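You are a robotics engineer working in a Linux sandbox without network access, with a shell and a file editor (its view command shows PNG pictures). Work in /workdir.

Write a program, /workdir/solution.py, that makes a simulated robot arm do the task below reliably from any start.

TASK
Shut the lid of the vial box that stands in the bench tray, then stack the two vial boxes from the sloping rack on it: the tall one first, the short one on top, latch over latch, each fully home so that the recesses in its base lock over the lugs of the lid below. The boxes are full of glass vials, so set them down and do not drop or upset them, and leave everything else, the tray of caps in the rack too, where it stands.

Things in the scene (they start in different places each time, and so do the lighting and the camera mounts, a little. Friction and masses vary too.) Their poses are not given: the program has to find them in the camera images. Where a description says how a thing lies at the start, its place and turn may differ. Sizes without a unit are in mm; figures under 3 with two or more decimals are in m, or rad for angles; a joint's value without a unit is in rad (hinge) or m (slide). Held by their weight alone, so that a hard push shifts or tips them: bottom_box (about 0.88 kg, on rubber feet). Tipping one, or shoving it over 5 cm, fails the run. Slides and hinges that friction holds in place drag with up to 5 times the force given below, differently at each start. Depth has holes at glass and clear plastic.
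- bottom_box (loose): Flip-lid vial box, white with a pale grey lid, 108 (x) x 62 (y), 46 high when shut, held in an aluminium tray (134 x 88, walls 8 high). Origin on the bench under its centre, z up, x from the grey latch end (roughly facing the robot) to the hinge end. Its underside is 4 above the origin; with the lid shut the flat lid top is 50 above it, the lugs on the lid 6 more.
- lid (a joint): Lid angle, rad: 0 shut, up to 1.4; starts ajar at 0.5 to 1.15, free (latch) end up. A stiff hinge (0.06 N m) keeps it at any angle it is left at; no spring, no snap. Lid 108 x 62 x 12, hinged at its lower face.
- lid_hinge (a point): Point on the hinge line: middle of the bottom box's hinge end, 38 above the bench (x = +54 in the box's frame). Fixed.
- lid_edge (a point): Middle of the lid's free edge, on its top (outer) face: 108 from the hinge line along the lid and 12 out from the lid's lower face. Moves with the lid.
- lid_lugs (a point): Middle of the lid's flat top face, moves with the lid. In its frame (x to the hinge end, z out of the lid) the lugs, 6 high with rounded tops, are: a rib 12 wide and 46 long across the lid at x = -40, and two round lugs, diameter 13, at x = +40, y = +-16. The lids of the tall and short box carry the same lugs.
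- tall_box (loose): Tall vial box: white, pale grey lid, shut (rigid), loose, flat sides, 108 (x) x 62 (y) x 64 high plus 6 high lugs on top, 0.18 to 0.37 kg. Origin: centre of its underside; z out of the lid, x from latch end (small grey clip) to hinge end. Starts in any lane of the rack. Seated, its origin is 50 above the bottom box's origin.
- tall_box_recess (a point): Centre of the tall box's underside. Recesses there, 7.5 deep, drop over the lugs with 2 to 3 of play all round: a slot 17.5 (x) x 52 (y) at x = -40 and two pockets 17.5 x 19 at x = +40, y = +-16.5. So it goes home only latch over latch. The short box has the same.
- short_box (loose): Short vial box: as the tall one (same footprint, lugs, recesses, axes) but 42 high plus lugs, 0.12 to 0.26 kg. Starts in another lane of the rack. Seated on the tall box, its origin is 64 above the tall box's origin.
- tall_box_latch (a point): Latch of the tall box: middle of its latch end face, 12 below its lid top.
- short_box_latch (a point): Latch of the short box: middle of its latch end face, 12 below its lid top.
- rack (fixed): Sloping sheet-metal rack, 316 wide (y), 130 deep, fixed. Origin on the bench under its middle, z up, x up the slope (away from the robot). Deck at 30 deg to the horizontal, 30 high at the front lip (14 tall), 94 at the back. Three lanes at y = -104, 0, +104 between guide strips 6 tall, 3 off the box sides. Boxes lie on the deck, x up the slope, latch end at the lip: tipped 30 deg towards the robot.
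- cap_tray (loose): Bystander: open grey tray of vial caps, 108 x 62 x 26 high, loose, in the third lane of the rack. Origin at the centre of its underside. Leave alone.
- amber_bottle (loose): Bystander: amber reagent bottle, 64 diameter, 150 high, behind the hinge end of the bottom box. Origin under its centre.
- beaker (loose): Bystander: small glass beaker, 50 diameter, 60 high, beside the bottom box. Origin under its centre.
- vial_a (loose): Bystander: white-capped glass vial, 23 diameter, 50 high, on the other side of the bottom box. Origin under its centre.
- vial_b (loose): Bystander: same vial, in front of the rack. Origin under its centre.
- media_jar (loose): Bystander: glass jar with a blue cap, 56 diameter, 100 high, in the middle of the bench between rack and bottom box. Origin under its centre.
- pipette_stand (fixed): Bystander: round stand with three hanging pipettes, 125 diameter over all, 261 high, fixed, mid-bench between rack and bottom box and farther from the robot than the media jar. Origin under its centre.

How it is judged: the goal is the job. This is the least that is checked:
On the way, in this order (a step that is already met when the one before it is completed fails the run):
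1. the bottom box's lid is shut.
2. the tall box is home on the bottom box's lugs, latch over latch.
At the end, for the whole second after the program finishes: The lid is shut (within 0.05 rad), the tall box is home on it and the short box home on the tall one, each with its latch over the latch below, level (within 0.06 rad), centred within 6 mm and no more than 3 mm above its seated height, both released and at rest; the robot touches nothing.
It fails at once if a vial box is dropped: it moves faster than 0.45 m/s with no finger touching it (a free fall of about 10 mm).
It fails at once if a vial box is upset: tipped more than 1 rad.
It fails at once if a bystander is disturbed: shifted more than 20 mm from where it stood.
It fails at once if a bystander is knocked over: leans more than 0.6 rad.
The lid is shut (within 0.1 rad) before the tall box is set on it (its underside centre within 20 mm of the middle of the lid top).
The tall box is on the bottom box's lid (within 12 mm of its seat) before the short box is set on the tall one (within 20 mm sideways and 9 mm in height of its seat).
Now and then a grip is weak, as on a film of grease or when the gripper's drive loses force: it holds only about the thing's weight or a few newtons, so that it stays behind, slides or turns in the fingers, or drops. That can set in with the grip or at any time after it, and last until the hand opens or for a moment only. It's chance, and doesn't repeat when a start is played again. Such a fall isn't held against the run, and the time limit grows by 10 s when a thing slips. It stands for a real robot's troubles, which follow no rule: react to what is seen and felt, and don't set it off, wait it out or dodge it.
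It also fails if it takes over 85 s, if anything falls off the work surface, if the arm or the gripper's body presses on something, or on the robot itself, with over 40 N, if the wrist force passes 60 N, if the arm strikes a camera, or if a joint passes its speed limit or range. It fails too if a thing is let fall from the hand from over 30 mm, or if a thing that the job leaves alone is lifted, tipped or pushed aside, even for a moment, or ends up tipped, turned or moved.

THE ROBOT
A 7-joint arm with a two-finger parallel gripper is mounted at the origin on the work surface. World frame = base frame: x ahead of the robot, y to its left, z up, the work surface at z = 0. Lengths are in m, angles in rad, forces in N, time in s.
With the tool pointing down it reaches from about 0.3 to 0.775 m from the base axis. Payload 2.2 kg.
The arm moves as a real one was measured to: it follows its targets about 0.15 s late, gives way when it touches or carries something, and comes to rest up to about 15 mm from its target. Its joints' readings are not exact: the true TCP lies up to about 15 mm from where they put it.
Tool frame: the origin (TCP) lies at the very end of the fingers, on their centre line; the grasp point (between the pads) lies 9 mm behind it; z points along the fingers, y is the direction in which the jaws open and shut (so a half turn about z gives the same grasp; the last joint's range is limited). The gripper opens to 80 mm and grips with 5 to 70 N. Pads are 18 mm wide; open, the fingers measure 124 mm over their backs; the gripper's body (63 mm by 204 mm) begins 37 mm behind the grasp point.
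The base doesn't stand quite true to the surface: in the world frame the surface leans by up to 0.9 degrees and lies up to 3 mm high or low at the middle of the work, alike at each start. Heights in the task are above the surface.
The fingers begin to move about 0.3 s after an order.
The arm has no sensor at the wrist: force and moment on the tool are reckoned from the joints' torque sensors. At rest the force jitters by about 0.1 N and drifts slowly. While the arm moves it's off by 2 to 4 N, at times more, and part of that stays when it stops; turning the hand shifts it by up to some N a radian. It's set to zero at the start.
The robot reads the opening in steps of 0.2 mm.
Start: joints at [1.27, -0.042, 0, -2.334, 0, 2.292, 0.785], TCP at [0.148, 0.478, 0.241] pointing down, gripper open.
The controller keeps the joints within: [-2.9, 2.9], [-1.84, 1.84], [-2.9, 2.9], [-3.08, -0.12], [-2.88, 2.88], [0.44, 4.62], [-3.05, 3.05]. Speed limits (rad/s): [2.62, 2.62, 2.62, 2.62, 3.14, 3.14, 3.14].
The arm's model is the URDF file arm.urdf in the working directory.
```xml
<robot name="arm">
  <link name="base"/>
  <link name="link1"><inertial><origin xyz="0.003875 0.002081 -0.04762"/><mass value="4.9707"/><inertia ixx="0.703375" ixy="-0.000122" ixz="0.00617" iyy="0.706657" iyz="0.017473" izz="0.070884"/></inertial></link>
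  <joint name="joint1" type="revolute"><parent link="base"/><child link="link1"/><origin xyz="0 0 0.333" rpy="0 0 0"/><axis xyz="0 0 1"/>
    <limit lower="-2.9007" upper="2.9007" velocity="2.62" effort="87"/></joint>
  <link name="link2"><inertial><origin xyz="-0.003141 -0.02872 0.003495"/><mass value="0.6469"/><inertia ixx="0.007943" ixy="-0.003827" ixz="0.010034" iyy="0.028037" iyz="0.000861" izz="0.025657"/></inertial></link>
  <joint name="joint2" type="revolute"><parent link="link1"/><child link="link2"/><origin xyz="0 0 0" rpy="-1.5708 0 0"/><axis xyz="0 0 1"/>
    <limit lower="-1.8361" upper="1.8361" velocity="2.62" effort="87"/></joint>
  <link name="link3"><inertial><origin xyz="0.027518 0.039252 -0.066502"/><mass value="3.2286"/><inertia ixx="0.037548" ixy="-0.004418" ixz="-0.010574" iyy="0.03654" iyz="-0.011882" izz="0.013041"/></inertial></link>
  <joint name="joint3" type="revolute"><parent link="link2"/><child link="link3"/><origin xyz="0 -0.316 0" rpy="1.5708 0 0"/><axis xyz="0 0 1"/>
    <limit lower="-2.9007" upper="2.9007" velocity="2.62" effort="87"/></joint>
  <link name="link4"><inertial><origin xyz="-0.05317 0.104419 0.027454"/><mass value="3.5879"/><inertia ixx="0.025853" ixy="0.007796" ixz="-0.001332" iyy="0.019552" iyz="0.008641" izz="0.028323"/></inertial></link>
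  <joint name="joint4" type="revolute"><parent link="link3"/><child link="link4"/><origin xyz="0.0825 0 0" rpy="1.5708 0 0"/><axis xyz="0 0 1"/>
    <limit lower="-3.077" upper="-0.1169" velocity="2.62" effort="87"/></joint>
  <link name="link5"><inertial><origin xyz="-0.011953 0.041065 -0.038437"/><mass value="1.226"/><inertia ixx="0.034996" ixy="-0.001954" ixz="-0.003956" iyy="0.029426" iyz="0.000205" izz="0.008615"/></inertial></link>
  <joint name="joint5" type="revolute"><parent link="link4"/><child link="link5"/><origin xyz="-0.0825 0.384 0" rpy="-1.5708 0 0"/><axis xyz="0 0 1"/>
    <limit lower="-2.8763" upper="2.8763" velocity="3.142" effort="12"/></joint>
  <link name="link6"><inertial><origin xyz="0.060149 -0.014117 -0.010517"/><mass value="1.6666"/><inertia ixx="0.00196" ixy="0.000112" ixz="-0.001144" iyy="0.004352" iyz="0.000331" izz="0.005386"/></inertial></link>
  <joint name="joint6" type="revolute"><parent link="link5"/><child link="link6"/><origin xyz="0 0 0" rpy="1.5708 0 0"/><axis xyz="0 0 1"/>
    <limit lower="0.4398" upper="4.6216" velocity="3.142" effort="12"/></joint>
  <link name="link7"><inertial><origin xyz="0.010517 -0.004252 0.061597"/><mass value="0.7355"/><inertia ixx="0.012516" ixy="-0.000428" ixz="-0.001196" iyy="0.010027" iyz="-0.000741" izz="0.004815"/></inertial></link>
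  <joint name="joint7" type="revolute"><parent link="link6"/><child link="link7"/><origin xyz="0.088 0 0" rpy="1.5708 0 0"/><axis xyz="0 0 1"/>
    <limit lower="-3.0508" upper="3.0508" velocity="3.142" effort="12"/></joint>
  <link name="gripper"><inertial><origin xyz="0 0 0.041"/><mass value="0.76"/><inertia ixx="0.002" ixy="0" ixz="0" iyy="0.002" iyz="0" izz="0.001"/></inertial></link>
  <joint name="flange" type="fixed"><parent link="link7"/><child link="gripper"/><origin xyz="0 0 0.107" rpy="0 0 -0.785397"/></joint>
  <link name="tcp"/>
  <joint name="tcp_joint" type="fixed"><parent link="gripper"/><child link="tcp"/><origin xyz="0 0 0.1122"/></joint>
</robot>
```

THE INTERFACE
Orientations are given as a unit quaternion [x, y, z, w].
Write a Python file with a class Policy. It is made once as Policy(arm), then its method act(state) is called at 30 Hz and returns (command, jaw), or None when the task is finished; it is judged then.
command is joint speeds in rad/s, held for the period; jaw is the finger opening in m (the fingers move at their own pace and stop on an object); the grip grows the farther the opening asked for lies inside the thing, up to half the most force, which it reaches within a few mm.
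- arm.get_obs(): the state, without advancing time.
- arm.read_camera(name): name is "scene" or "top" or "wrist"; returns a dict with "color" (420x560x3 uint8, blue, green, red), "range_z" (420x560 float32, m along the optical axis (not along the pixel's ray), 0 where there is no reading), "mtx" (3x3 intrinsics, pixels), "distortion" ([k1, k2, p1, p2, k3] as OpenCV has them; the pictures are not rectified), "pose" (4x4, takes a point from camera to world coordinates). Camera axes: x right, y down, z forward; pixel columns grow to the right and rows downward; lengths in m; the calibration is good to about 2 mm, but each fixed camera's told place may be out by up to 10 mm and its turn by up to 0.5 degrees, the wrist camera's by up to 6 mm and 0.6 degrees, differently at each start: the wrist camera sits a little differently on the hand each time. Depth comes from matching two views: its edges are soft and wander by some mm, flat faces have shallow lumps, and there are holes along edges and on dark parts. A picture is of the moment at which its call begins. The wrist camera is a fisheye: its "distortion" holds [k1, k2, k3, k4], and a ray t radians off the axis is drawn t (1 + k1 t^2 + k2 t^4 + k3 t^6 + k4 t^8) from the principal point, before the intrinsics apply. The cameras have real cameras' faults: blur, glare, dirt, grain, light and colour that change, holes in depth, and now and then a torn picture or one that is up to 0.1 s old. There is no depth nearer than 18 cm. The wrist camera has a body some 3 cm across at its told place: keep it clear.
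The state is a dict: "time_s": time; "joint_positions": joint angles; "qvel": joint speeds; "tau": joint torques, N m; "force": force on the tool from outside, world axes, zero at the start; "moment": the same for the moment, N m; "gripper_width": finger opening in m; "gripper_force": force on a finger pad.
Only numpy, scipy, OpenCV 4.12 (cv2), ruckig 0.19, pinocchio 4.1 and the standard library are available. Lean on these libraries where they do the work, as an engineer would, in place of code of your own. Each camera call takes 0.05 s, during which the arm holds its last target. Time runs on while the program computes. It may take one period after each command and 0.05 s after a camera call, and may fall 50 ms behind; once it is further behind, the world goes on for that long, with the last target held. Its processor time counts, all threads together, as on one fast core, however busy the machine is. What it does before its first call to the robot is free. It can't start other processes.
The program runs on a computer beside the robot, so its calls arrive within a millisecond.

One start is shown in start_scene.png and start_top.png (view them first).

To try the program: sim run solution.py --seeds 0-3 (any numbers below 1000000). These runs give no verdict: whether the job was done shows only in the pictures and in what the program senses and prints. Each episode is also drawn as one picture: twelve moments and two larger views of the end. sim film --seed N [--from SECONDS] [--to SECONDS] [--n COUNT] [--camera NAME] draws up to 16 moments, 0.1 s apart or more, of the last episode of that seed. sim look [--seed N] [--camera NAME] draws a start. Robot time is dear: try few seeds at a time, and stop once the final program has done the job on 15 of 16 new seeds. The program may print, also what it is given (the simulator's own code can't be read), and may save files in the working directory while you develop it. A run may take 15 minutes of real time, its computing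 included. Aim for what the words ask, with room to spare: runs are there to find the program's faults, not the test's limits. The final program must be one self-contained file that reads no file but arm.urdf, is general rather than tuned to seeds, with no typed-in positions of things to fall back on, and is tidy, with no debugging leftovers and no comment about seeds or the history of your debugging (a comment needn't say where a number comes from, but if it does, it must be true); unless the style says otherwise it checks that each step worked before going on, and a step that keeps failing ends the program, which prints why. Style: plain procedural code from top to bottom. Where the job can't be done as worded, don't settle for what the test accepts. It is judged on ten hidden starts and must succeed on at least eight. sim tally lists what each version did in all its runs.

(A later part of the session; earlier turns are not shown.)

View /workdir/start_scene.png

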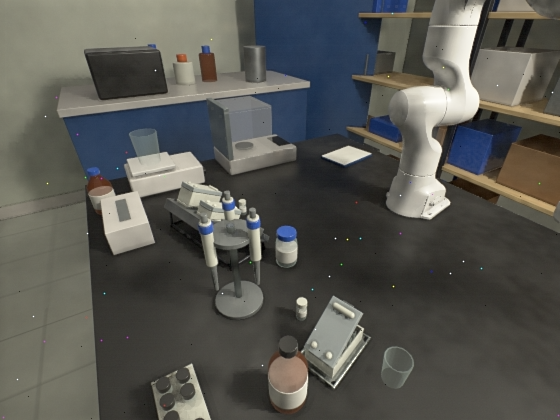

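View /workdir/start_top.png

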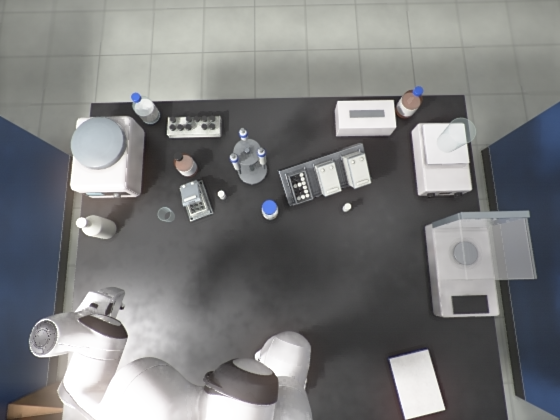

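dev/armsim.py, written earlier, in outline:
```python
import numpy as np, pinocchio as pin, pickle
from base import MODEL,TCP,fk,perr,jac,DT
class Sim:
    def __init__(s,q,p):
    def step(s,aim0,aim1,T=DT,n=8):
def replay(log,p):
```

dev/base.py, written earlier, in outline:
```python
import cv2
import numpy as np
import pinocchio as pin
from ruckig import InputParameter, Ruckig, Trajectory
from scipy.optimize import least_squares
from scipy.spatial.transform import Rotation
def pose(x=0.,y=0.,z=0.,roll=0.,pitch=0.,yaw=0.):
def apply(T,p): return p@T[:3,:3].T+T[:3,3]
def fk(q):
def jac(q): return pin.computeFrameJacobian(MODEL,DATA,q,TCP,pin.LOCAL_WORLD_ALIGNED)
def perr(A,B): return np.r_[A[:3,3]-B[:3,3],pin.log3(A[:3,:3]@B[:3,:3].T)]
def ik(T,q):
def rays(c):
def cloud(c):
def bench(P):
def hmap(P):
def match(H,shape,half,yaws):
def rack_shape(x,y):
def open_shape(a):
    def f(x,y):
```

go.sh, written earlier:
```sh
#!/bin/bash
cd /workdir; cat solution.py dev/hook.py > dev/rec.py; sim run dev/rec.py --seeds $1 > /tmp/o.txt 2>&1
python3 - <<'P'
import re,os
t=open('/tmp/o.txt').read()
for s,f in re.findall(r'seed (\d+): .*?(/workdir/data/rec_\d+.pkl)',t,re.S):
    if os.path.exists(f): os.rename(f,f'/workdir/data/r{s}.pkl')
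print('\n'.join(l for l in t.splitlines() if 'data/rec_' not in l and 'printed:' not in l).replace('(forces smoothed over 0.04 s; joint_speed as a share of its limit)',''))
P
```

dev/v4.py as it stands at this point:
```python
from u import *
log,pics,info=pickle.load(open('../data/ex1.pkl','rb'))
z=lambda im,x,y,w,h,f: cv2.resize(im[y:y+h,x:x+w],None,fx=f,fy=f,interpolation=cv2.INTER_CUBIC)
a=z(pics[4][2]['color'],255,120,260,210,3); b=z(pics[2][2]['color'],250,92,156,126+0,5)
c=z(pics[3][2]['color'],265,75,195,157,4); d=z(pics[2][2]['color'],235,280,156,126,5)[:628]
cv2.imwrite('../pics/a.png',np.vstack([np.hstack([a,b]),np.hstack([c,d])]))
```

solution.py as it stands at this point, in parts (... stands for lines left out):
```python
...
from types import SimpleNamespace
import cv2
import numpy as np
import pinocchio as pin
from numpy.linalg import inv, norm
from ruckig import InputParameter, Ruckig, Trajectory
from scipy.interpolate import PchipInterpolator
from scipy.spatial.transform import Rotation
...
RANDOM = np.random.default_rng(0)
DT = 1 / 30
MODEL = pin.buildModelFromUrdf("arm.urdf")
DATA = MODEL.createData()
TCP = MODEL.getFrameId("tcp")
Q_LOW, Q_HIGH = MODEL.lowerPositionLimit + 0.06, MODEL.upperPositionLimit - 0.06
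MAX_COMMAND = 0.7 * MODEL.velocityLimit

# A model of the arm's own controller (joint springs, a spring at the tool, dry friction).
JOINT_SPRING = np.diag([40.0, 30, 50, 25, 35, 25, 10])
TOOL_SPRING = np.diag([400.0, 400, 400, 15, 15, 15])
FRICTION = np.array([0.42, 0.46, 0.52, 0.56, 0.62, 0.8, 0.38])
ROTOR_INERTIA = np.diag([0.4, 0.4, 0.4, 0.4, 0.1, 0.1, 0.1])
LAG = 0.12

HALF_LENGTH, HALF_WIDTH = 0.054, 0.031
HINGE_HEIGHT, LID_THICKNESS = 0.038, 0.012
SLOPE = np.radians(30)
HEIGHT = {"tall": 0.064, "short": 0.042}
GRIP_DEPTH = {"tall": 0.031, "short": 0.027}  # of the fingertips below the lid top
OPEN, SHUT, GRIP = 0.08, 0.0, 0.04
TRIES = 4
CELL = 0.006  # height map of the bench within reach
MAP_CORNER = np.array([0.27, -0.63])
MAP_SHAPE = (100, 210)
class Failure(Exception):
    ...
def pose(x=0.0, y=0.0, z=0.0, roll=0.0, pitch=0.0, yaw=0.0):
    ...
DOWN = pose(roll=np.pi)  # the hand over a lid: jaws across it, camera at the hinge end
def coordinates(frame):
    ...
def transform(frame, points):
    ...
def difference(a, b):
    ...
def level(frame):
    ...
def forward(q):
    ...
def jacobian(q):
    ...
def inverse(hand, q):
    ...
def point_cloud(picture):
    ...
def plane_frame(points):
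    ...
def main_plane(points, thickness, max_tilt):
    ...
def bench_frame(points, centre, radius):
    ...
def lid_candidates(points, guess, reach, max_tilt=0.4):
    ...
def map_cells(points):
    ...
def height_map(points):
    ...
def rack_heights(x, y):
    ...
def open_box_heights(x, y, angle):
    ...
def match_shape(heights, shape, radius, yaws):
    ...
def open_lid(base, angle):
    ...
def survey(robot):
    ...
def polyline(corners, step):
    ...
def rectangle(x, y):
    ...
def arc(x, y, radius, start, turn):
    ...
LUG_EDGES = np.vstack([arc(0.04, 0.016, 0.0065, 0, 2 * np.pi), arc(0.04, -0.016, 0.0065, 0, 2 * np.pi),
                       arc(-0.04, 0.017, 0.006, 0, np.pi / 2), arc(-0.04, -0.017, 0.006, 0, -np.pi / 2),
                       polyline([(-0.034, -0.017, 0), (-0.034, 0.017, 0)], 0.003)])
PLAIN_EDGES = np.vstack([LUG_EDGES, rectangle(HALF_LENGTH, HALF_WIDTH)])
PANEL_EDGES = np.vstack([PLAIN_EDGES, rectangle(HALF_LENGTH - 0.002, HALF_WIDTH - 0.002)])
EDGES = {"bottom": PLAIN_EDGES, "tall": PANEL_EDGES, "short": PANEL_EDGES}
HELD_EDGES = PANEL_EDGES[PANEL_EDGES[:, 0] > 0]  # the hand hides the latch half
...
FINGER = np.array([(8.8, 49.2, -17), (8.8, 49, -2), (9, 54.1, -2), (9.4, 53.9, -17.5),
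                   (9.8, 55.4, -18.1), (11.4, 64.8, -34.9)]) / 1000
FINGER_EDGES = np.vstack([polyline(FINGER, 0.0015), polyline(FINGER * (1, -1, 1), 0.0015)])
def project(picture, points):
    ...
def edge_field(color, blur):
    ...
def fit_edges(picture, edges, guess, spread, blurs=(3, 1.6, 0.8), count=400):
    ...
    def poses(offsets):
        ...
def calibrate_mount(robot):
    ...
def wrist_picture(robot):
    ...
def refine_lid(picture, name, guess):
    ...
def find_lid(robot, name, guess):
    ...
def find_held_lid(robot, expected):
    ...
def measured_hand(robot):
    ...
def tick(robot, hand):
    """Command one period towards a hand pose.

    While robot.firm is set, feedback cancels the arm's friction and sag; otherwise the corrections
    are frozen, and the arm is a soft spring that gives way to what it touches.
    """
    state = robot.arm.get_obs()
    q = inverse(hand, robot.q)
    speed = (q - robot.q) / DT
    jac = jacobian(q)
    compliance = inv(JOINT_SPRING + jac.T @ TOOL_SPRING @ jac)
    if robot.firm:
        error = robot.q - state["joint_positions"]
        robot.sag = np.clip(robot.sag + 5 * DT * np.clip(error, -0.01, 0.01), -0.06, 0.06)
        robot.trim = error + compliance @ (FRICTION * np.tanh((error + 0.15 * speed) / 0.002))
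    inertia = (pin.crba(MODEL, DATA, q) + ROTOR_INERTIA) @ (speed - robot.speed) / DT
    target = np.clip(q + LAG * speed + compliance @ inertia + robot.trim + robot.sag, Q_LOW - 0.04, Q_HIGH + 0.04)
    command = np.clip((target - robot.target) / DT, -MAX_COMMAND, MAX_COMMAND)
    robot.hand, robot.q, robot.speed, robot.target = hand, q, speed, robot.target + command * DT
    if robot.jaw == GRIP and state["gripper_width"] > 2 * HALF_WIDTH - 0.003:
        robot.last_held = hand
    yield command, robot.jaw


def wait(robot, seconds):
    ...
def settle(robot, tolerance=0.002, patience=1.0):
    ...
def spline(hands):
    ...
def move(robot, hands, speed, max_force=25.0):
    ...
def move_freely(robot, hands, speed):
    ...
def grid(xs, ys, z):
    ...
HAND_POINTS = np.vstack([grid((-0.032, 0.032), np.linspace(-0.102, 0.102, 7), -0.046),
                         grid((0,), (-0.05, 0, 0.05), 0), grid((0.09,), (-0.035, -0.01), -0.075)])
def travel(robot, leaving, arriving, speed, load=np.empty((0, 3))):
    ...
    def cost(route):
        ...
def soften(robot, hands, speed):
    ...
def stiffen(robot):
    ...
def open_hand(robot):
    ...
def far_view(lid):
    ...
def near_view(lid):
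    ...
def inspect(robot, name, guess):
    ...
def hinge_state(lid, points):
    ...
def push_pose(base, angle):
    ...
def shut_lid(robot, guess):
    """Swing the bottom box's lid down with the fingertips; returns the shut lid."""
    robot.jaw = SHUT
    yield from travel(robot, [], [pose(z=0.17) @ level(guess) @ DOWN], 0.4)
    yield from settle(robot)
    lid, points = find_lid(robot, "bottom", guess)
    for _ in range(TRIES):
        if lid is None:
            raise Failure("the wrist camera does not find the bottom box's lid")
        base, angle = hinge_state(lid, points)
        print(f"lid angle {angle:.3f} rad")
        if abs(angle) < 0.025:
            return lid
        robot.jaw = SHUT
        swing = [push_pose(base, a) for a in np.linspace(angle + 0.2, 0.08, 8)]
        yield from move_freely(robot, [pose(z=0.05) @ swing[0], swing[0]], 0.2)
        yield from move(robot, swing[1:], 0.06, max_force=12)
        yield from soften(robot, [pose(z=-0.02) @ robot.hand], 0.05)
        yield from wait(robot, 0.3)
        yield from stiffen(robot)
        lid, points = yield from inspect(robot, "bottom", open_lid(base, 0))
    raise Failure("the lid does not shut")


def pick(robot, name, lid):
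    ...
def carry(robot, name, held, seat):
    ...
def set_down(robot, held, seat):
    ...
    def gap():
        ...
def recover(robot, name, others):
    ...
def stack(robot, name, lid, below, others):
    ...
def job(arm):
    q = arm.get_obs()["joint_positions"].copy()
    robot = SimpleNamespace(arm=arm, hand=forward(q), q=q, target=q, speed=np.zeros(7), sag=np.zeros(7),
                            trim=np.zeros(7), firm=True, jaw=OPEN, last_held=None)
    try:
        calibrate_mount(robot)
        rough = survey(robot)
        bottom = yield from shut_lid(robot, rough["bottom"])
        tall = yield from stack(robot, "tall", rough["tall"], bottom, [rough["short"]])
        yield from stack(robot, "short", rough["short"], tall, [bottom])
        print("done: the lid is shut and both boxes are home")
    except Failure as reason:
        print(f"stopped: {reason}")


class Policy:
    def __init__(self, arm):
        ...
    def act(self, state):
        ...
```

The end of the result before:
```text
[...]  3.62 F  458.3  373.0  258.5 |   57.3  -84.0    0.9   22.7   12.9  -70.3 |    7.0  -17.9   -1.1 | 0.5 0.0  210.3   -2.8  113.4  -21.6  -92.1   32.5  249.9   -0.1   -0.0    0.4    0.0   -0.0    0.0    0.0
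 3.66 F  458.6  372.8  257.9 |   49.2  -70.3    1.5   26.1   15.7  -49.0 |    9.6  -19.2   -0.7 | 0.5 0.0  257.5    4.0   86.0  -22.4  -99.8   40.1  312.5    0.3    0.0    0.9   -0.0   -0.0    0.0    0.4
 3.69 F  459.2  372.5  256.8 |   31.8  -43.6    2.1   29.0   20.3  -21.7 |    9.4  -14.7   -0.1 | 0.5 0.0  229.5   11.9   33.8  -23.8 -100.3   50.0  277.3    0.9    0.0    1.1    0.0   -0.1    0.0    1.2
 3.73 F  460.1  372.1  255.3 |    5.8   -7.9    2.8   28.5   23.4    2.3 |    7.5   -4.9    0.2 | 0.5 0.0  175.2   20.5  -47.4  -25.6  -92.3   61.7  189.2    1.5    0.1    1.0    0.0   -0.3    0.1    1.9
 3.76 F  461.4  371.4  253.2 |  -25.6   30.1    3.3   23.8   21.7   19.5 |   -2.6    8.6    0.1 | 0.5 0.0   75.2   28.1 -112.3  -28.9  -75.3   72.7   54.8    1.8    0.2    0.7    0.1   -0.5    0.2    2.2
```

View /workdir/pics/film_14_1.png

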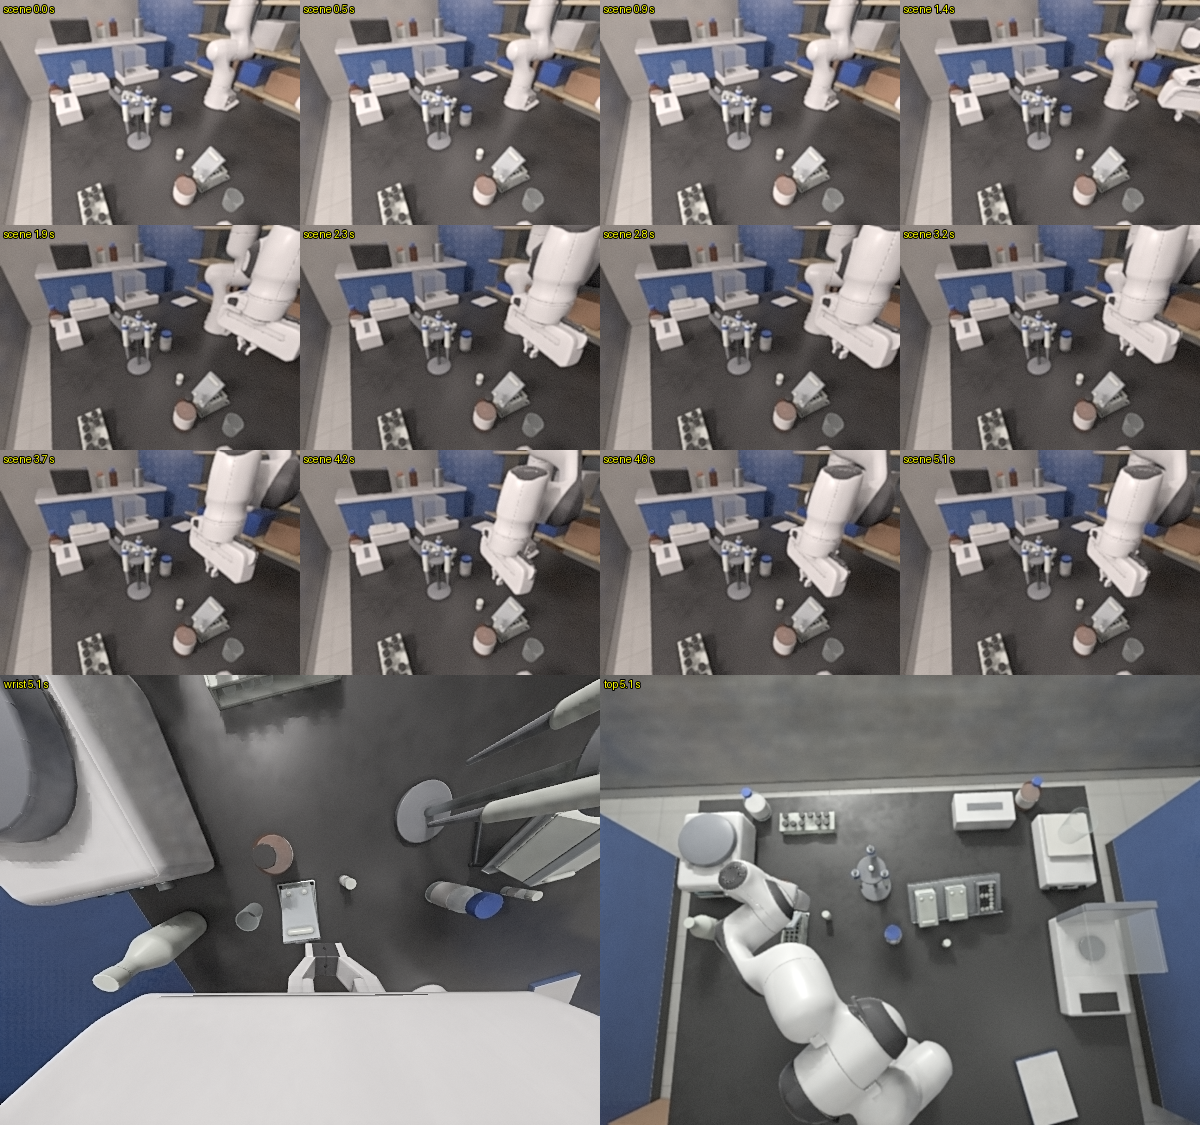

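```bash
cd /workdir/dev; cp ../data/r1.pkl ../data/osc.pkl; cat > ident.py <<'E'
from armsim import *
np.set_printoptions(precision=3,suppress=True,linewidth=160)
log,_,_=pickle.load(open('../data/ex1.pkl','rb'))
sets=[]
t=np.array([l[0]['time_s'] for l in log]);Q=np.array([l[0]['joint_positions'] for l in log]);A=np.array([l[1] for l in log])
sets.append((t[1:],Q[1:],A[1:],1.))
L=pickle.load(open('../data/osc.pkl','rb'))['log']
t=np.array([l[0]['time_s'] for l in L]);Q=np.array([l[0]['joint_positions'] for l in L]);A=np.array([l[4] for l in L])
A=A-A[0]+[1.27,-0.042,0,-2.334,0,2.292,0.785]
sets.append((t[:-1],Q[:-1],A[1:],1.))
h=1/180
prep=[]
for t,Q,A,w in sets:
    ts=np.arange(t[0],t[-1],h); Qs=np.stack([np.interp(ts,t,Q[:,j]) for j in range(7)],1)
    kt=np.c_[t,t+DT-2e-3].ravel(); ka=np.stack([np.vstack([A[:1],A[:-1]]),A],1).reshape(-1,7)
    M=np.array([pin.crba(MODEL,D,q).copy() for q in Qs]); J=np.array([jac(q) for q in Qs]); G=np.array([pin.computeGeneralizedGravity(MODEL,D,q).copy() for q in Qs])
    prep.append((ts,Qs,kt,ka,M,np.einsum('nki,nkj->nij',J[:,:3],J[:,:3]),np.einsum('nki,nkj->nij',J[:,3:],J[:,3:]),G))
names=['Kq']*7+['Dq']*7+['f']*7+['arm']*7+['Kx']*2+['Dx']*2+['delay','g']
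x0=np.r_[P0['Kq'],P0['Dq'],[.53,.58,.65,.7,.78,1.,.47],[.4]*4+[.1]*3,400,15,20,2,0.03,0.04]
def sim(X):
    P=x0*np.exp(X); B=len(P); out=[]; dg=lambda a:a[:,:,None]*np.eye(7)
    for ts,Qs,kt,ka,M,Jp,Jr,G in prep:
        Ad=np.stack([np.stack([np.interp(ts-p[32],kt,ka[:,j]) for j in range(7)],1) for p in P],1)
        q=np.tile(Qs[0],(B,1)); v=np.zeros((B,7)); R=[]
        for k in range(len(ts)):
            if k%6==0: R.append(q-Qs[k])
            Mk=M[k]+dg(P[:,21:28]); K=dg(P[:,:7])+P[:,28,None,None]*Jp[k]+P[:,29,None,None]*Jr[k]; C=dg(P[:,7:14])+P[:,30,None,None]*Jp[k]+P[:,31,None,None]*Jr[k]
            Am=Mk/h+C; b=np.einsum('bij,bj->bi',Mk,v)/h+np.einsum('bij,bj->bi',K,Ad[k]-q)-P[:,33,None]*G[k]
            for it in range(4):
                for j in range(7):
                    r=b[:,j]-(Am[:,j]*v).sum(1)+Am[:,j,j]*v[:,j]; v[:,j]=(r-np.clip(r,-P[:,14+j],P[:,14+j]))/Am[:,j,j]
            q=q+h*v
        out.append(np.array(R))
    return np.concatenate(out).transpose(1,0,2)*1000
x=np.zeros(len(x0))
for it in range(14):
    R=sim(np.vstack([x,x+0.02*np.eye(len(x))])); r=R[0].ravel(); Jm=((R[1:]-R[0])/0.02).reshape(len(x),-1).T
    w=1/np.sqrt(1+(r/3)**2); H=Jm.T@(w[:,None]*Jm)+20*np.eye(len(x)); g=Jm.T@(w*r)+20*x
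    c=np.array([x-np.linalg.solve(H+l*np.eye(len(x)),g) for l in (0,100,1e3,1e4,1e5,1e6)]); c=x+np.clip(c-x,-.5,.5)
    Rc=sim(c); x=c[np.sqrt(1+(Rc/3)**2).sum((1,2)).argmin()]
    print(it,R[0][:-90].std(0),R[0][-90:].std(0),flush=True)
p=x0*np.exp(x)
for n in dict.fromkeys(names): print(n,p[np.array(names)==n])
pickle.dump(dict(Kq=p[:7],Dq=p[7:14],f=p[14:21],arm=p[21:28],Kx=np.repeat(p[28:30],3),Dx=np.repeat(p[30:32],3),delay=int(round(p[32]*240)),g=p[33]),open('armp.pkl','wb'))
E
OMP_NUM_THREADS=1 python3 ident.py
```

```text
0 [ 8.089  8.211  3.943  6.734 12.939  9.849 15.113] [16.373  5.997  7.814  5.573  8.839  1.932 21.007]
1 [4.088 5.203 3.362 3.794 2.541 4.176 2.984] [15.283  4.894  6.157  4.693  6.901  1.625 15.228]
2 [2.871 4.308 3.374 3.149 2.785 3.648 2.463] [12.164  4.471  4.556  4.368  7.08   1.881 10.917]
3 [2.425 3.978 2.988 3.181 1.38  3.298 1.988] [8.253 3.878 3.77  3.954 5.647 2.719 5.605]
4 [2.24  3.993 2.631 3.292 1.252 3.22  2.166] [6.679 3.52  3.939 3.607 5.232 3.013 4.241]
5 [2.158 4.066 2.55  3.397 1.241 3.237 2.203] [6.049 3.335 3.842 3.425 5.175 3.108 3.884]
6 [2.119 4.135 2.527 3.457 1.245 3.217 2.212] [5.746 3.227 3.884 3.305 5.216 3.11  3.792]
7 [2.116 4.14  2.526 3.457 1.252 3.214 2.214] [5.669 3.21  3.957 3.286 5.175 3.147 3.776]
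8 [2.116 4.18  2.496 3.455 1.265 3.232 2.222] [5.437 3.183 3.852 3.24  5.166 3.124 3.76 ]
9 [2.112 4.181 2.5   3.467 1.265 3.202 2.223] [5.456 3.17  3.887 3.217 5.173 3.089 3.762]
10 [2.114 4.18  2.501 3.466 1.262 3.197 2.222] [5.458 3.159 3.925 3.208 5.201 3.091 3.761]
11 [2.114 4.18  2.501 3.466 1.261 3.195 2.222] [5.457 3.159 3.925 3.206 5.203 3.086 3.762]
12 [2.114 4.18  2.501 3.466 1.261 3.194 2.221] [5.456 3.159 3.926 3.205 5.206 3.084 3.761]
13 [2.115 4.18  2.501 3.466 1.261 3.193 2.221] [5.455 3.159 3.926 3.205 5.208 3.082 3.761]
Kq [110.569  19.6    98.407  62.928  89.562  49.116  17.443]
Dq [13.142  6.493 12.945  8.814  9.016  4.33   1.372]
f [1.507 0.67  1.69  1.71  2.012 1.678 0.919]
arm [0.618 0.071 0.081 0.368 0.069 0.02  0.084]
Kx [733.192  25.482]
Dx [22.193  3.646]
delay [0.07]
g [0.084]
```

```bash
cd /workdir/dev; cat > tune.py <<'E'
from armsim import *
from base import *
import sys
from multiprocessing import Pool
np.set_printoptions(precision=2,suppress=True,linewidth=160)
KQ=np.array([100,30,100,60,85,50,18.]);KX=np.array([750]*3+[25]*3,float);F=np.array([1.5,1.,1.7,1.7,2.,1.7,.9])
DQ=np.array([13,7,13,9,9,4.5,1.4]);DX=np.array([22]*3+[3.6]*3)
DOWN=pose(roll=np.pi)
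def variants():
    b=pickle.load(open('armp.pkl','rb'))
    return [b,dict(b,f=b['f']*0.7),dict(b,f=b['f']*1.35),dict(b,Dq=b['Dq']*.75,delay=21)]
def run(a):
    c,p=a; fc,e0,kp,ki,kd,cl=c
    q=ik(pose(.45,.35,.25)@DOWN,np.array([.5,0,0,-2.3,0,2.3,.8])); s=Sim(q,p); aim=q.copy(); I=np.zeros(7); hist=[q.copy()]*4;res=[];trk=[]
    T=fk(q)
    for T1,dur in ((pose(.5,-.3,.2,yaw=.3)@DOWN,2.5),(pose(.5,-.3,.1,yaw=.3)@DOWN,1.),(pose(.502,-.303,.1,yaw=.32)@DOWN,.3),(pose(.6,.25,.15,yaw=-.4,pitch=-.5)@DOWN,2.4),(pose(.62,.25,.12,yaw=-.4,pitch=-.5)@DOWN,.7)):
        n=int(dur/DT); d=perr(T1,T); es=[]
        for i in range(1,n+41):
            u=min(1,i/n);u=10*u**3-15*u**4+6*u**5
            R=T.copy();R[:3,3]+=d[:3]*u;R[:3,:3]=pin.exp3(d[3:]*u)@T[:3,:3]
            r=ik(R,hist[-1]); v=(r-hist[-1])/DT; acc=(r-2*hist[-1]+hist[-2])/DT**2; e=hist[-3]-s.q; ev=(hist[-3]-hist[-4])/DT-s.v+np.random.randn(7)*0.0015; hist.append(r)
            J=jac(r);K=np.diag(KQ)+J.T@(KX[:,None]*J);C=np.diag(DQ)+J.T@(DX[:,None]*J)
            M=pin.crba(MODEL,DATA,r)+np.diag([.4,.2,.2,.3,.07,.05,.08])
            I+=ki*DT*np.clip(e,-cl,cl)
            new=r+np.linalg.solve(K,fc*F*np.tanh((e+0.15*v+kd*ev)/e0)+M@acc+C@v)+kp*np.clip(e+kd*ev,-.01,.01)+I
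            s.step(aim,new);aim=new
            es.append(perr(fk(s.q),fk(hist[-3])))
        es=np.array(es)*1000;T=T1
        res.append([np.linalg.norm(es[n+k,:3]) for k in (6,15,29)]+[np.linalg.norm(es[n+k,3:]) for k in (6,15,29)]+[np.linalg.norm(es[:n,:3],axis=1).max(),np.linalg.norm(es[-12:,:3].std(0))])
    return np.array(res).max(0)
if __name__=='__main__':
  for c in eval(sys.argv[1]):
    with Pool(4) as P: r=np.array(P.map(run,[(c,p) for p in variants()]))
    print(c,r[0],'worst',r.max(0))
E
OMP_NUM_THREADS=1 python3 tune.py "[(.8,.002,1,5,0,.01),(.8,.002,0,3,0,.01),(.8,.002,0,3,0.1,.01),(.8,.002,0,3,0.05,.01),(.8,.004,0,3,0.1,.01),(.7,.002,0,5,0.1,.005),(.7,.002,0.5,5,0.1,.005),(.7,.002,0.5,5,0.05,.005),(.7,.003,0.5,4,0.15,.005),(.7,.001,0,4,0.05,.005),(.6,.002,0,5,0.05,.005),(.7,.002,0,7,0.07,.003),(.7,.002,0.3,7,0.07,.003)]"
```

```text
(0.8, 0.002, 1, 5, 0, 0.01) [12.33 21.76 21.64 21.43 25.88 23.41 20.55 16.12] worst [16.26 21.76 21.64 25.21 25.88 23.41 20.72 16.12]
(0.8, 0.002, 0, 3, 0, 0.01) [2.32 0.65 0.54 8.54 9.28 2.92 5.21 0.09] worst [ 3.37  2.25  1.17 16.71 16.34 11.1   5.71  0.54]
(0.8, 0.002, 0, 3, 0.1, 0.01) [2.46 1.26 0.51 7.36 7.69 3.09 5.2  0.09] worst [ 3.27  2.63  1.59 17.04 16.23  8.91  5.69  0.54]
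(0.8, 0.002, 0, 3, 0.05, 0.01) [2.75 0.98 0.59 7.93 8.58 2.72 5.2  0.1 ] worst [ 3.41  2.52  1.35 17.04 16.5  10.07  5.69  0.53]
(0.8, 0.004, 0, 3, 0.1, 0.01) [2.64 2.12 0.88 7.68 8.06 4.22 5.14 0.18] worst [ 3.34  2.47  2.23 16.44 17.01 11.43  6.54  0.61]
(0.7, 0.002, 0, 5, 0.1, 0.005) [ 3.37  2.94  0.59 15.11 10.87  7.38  4.98  0.27] worst [ 4.09  4.75  2.51 19.86 18.71 13.91  6.27  0.55]
(0.7, 0.002, 0.5, 5, 0.1, 0.005) [2.3  1.03 0.28 8.99 7.36 4.64 3.71 0.09] worst [ 3.28  2.95  2.78 18.19 18.63 14.82  4.96  0.42]
(0.7, 0.002, 0.5, 5, 0.05, 0.005) [1.78 0.6  0.51 7.82 9.83 4.15 4.62 0.17] worst [ 3.42  2.91  3.21 17.49 18.3  15.99  5.43  0.51]
(0.7, 0.003, 0.5, 4, 0.15, 0.005) [2.12 1.59 0.53 6.29 4.9  6.03 3.58 0.15] worst [ 2.86  2.73  3.63 17.45 18.12 19.17  5.94  0.42]
(0.7, 0.001, 0, 4, 0.05, 0.005) [ 2.62  1.11  0.3  10.49  9.63  7.8   5.2   0.13] worst [ 3.99  3.66  3.14 18.08 18.07 16.65  5.95  0.99]
(0.6, 0.002, 0, 5, 0.05, 0.005) [ 3.34  2.64  0.65 16.03 12.41 10.09  5.11  0.27] worst [ 4.11  4.08  3.26 18.51 18.35 18.29  6.98  1.01]
(0.7, 0.002, 0, 7, 0.07, 0.003) [ 3.95  3.45  0.7  15.09 10.47  4.93  4.99  0.32] worst [ 4.56  3.85  2.38 22.25 18.63 11.53  6.64  0.87]
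(0.7, 0.002, 0.3, 7, 0.07, 0.003) [ 2.74  2.34  0.65 12.99 11.24  7.8   4.04  0.25] worst [ 3.58  3.94  3.38 18.72 19.52 17.17  6.54  0.64]
```

```bash
cd /workdir/dev; sed -i 's/fc,e0,kp,ki,kd,cl=c/fc,e0,kp,ki,kd,cl,mv=c/; s/I+=ki\*DT\*np.clip(e,-cl,cl)/I+=ki*DT*np.clip(e,-cl,cl)\/(1+mv*np.abs(v).max())/' tune.py; OMP_NUM_THREADS=1 python3 tune.py "[(fc,e0,kp,ki,.1,.01,mv) for fc,e0 in ((.8,.0015),(.95,.002)) for kp in (0,.5) for ki in (3,5) for mv in (0,20)]"
```

```text
(0.8, 0.0015, 0, 3, 0.1, 0.01, 0) [2.38 1.08 0.49 6.58 7.21 3.21 5.22 0.14] worst [ 3.19  2.57  1.4  17.37 15.13  7.82  5.7   0.51]
(0.8, 0.0015, 0, 3, 0.1, 0.01, 20) [2.31 1.04 0.6  7.57 6.65 3.75 5.82 0.09] worst [ 3.98  2.64  2.15 15.3  17.45 12.3   6.49  0.58]
(0.8, 0.0015, 0, 5, 0.1, 0.01, 0) [1.82 0.74 0.52 8.37 3.69 1.21 4.83 0.07] worst [ 3.53  2.05  0.65 14.99  8.84  2.63  7.82  0.2 ]
(0.8, 0.0015, 0, 5, 0.1, 0.01, 20) [2.05 0.62 0.32 7.83 4.53 1.45 5.41 0.09] worst [ 4.83  2.36  0.7  19.45 10.84  2.98  6.06  0.2 ]
(0.8, 0.0015, 0.5, 3, 0.1, 0.01, 0) [1.55 1.03 0.52 5.   5.6  2.6  3.76 0.12] worst [ 2.52  2.05  0.97 14.08  8.73  5.73  4.2   0.22]
(0.8, 0.0015, 0.5, 3, 0.1, 0.01, 20) [1.3  1.03 0.56 4.91 4.74 3.05 3.99 0.13] worst [ 2.59  2.01  0.95 16.38 13.17  5.47  5.11  0.4 ]
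(0.8, 0.0015, 0.5, 5, 0.1, 0.01, 0) [1.22 0.73 0.38 6.55 2.56 1.29 3.74 0.12] worst [ 2.19  1.03  0.7  10.1   7.51  3.92  5.01  0.17]
(0.8, 0.0015, 0.5, 5, 0.1, 0.01, 20) [1.35 0.56 0.4  6.08 3.78 2.45 3.75 0.15] worst [ 2.93  1.34  0.44 17.06  7.13  3.93  4.57  0.15]
(0.95, 0.002, 0, 3, 0.1, 0.01, 0) [2.2  0.85 0.56 7.57 3.95 2.   5.18 0.15] worst [ 3.23  2.18  0.95 11.53  7.55  6.62  5.72  0.19]
(0.95, 0.002, 0, 3, 0.1, 0.01, 20) [2.46 1.35 0.84 5.78 3.41 3.02 5.71 0.15] worst [ 3.39  2.57  0.97 16.34 15.13  6.4   6.14  0.24]
(0.95, 0.002, 0, 5, 0.1, 0.01, 0) [2.23 0.78 0.4  8.29 2.97 1.53 4.81 0.15] worst [ 2.63  1.86  0.89 13.4   8.68  3.09  8.73  0.15]
(0.95, 0.002, 0, 5, 0.1, 0.01, 20) [2.69 0.84 0.52 6.48 2.73 1.75 5.33 0.13] worst [ 4.15  1.67  0.56  7.73 10.16  3.16  5.91  0.13]
(0.95, 0.002, 0.5, 3, 0.1, 0.01, 0) [1.   0.99 0.59 5.64 2.59 1.51 3.73 0.14] worst [2.58 1.71 1.13 7.57 5.61 6.33 4.17 0.98]
(0.95, 0.002, 0.5, 3, 0.1, 0.01, 20) [1.18 1.06 0.75 3.86 3.43 2.74 3.74 0.13] worst [ 2.49  1.72  1.31 12.    6.57  6.24  4.81  1.01]
(0.95, 0.002, 0.5, 5, 0.1, 0.01, 0) [0.84 0.84 0.37 5.76 1.76 1.65 3.71 0.12] worst [2.38 0.96 0.91 8.81 7.89 3.71 4.9  0.74]
(0.95, 0.002, 0.5, 5, 0.1, 0.01, 20) [1.43 0.95 0.55 4.85 2.84 1.99 3.72 0.15] worst [2.56 1.77 1.08 9.93 7.74 3.7  4.26 0.65]
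```

```bash
cd /workdir; python3 - <<'E'
s=open('solution.py').read()
a=s.index("# A model of the arm's own"); b=s.index("HALF_LENGTH, HALF_WIDTH =")
s=s[:a]+'''# A model of the arm's own controller, fitted to its motion: springs and dampers at the joints and
# at the tool, dry friction (kept below the fitted value), and a dead time of two periods.
JOINT_SPRING = np.diag([100.0, 30, 100, 60, 85, 50, 18])
TOOL_SPRING = np.diag([750.0, 750, 750, 25, 25, 25])
JOINT_DAMPER = np.diag([13, 7, 13, 9, 9, 4.5, 1.4])
TOOL_DAMPER = np.diag([22, 22, 22, 3.6, 3.6, 3.6])
ROTOR_INERTIA = np.diag([0.4, 0.2, 0.2, 0.3, 0.07, 0.05, 0.08])
FRICTION = np.array([1.2, 0.8, 1.35, 1.35, 1.6, 1.35, 0.72])

'''+s[b:]
a=s.index("    q = inverse(hand, robot.q)"); b=s.index("    if robot.jaw == GRIP and")
s=s[:a]+'''    q4, q3, q2, q1 = robot.history
    q = inverse(hand, q1)
    speed, acceleration = (q - q1) / DT, (q - 2 * q1 + q2) / DT ** 2
    jac = jacobian(q)
    compliance = inv(JOINT_SPRING + jac.T @ TOOL_SPRING @ jac)
    torque = ((pin.crba(MODEL, DATA, q) + ROTOR_INERTIA) @ acceleration
              + (JOINT_DAMPER + jac.T @ TOOL_DAMPER @ jac) @ speed)
    if robot.firm:
        error = q3 - state["joint_positions"]
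        trend = error + 0.1 * ((q3 - q4) / DT - state["qvel"])
        robot.sag = np.clip(robot.sag + 5 * DT * np.clip(error, -0.01, 0.01), -0.05, 0.05)
        robot.trim = (0.5 * np.clip(trend, -0.01, 0.01)
                      + compliance @ (FRICTION * np.tanh((trend + 0.15 * speed) / 0.0015)))
    target = np.clip(q + compliance @ torque + robot.trim + robot.sag, Q_LOW - 0.04, Q_HIGH + 0.04)
    command = np.clip((target - robot.target) / DT, -MAX_COMMAND, MAX_COMMAND)
    robot.hand, robot.history, robot.target = hand, (q3, q2, q1, q), robot.target + command * DT
'''+s[b:]
s=s.replace("q=q, target=q, speed=np.zeros(7), sag","history=(q,) * 4, target=q, sag")
s=s.replace("[pose(z=-0.02) @ robot.hand]","[pose(z=-0.016) @ robot.hand]").replace("-0.014","-0.01")
open('solution.py','w').write(s)
E
dev/go.sh 1
```

```text
seed 1: ran (53.63 s, 2.51 s of it while the program computed)
  peaks : {'wrist_N': 13.97, 'joint_speed': 0.93}
      3.0 lid angle 0.913 rad
      9.8 lid angle -0.026 rad
     15.4 lid angle 0.008 rad
     30.1 letting go 1.7 mm over the seat
     33.8 tall box: 2.3, 2.3, 2.1 mm from its seat, tilted 0.018, turned 0.001 rad
     48.3 letting go -1.0 mm over the seat
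     52.2 short box: 1.7, 1.7, -0.7 mm from its seat, tilted 0.005, turned 0.000 rad
     52.2 done: the lid is shut and both boxes are home
seed 1 drawn, picture: /workdir/pics/film_15_1.png
1 run
```

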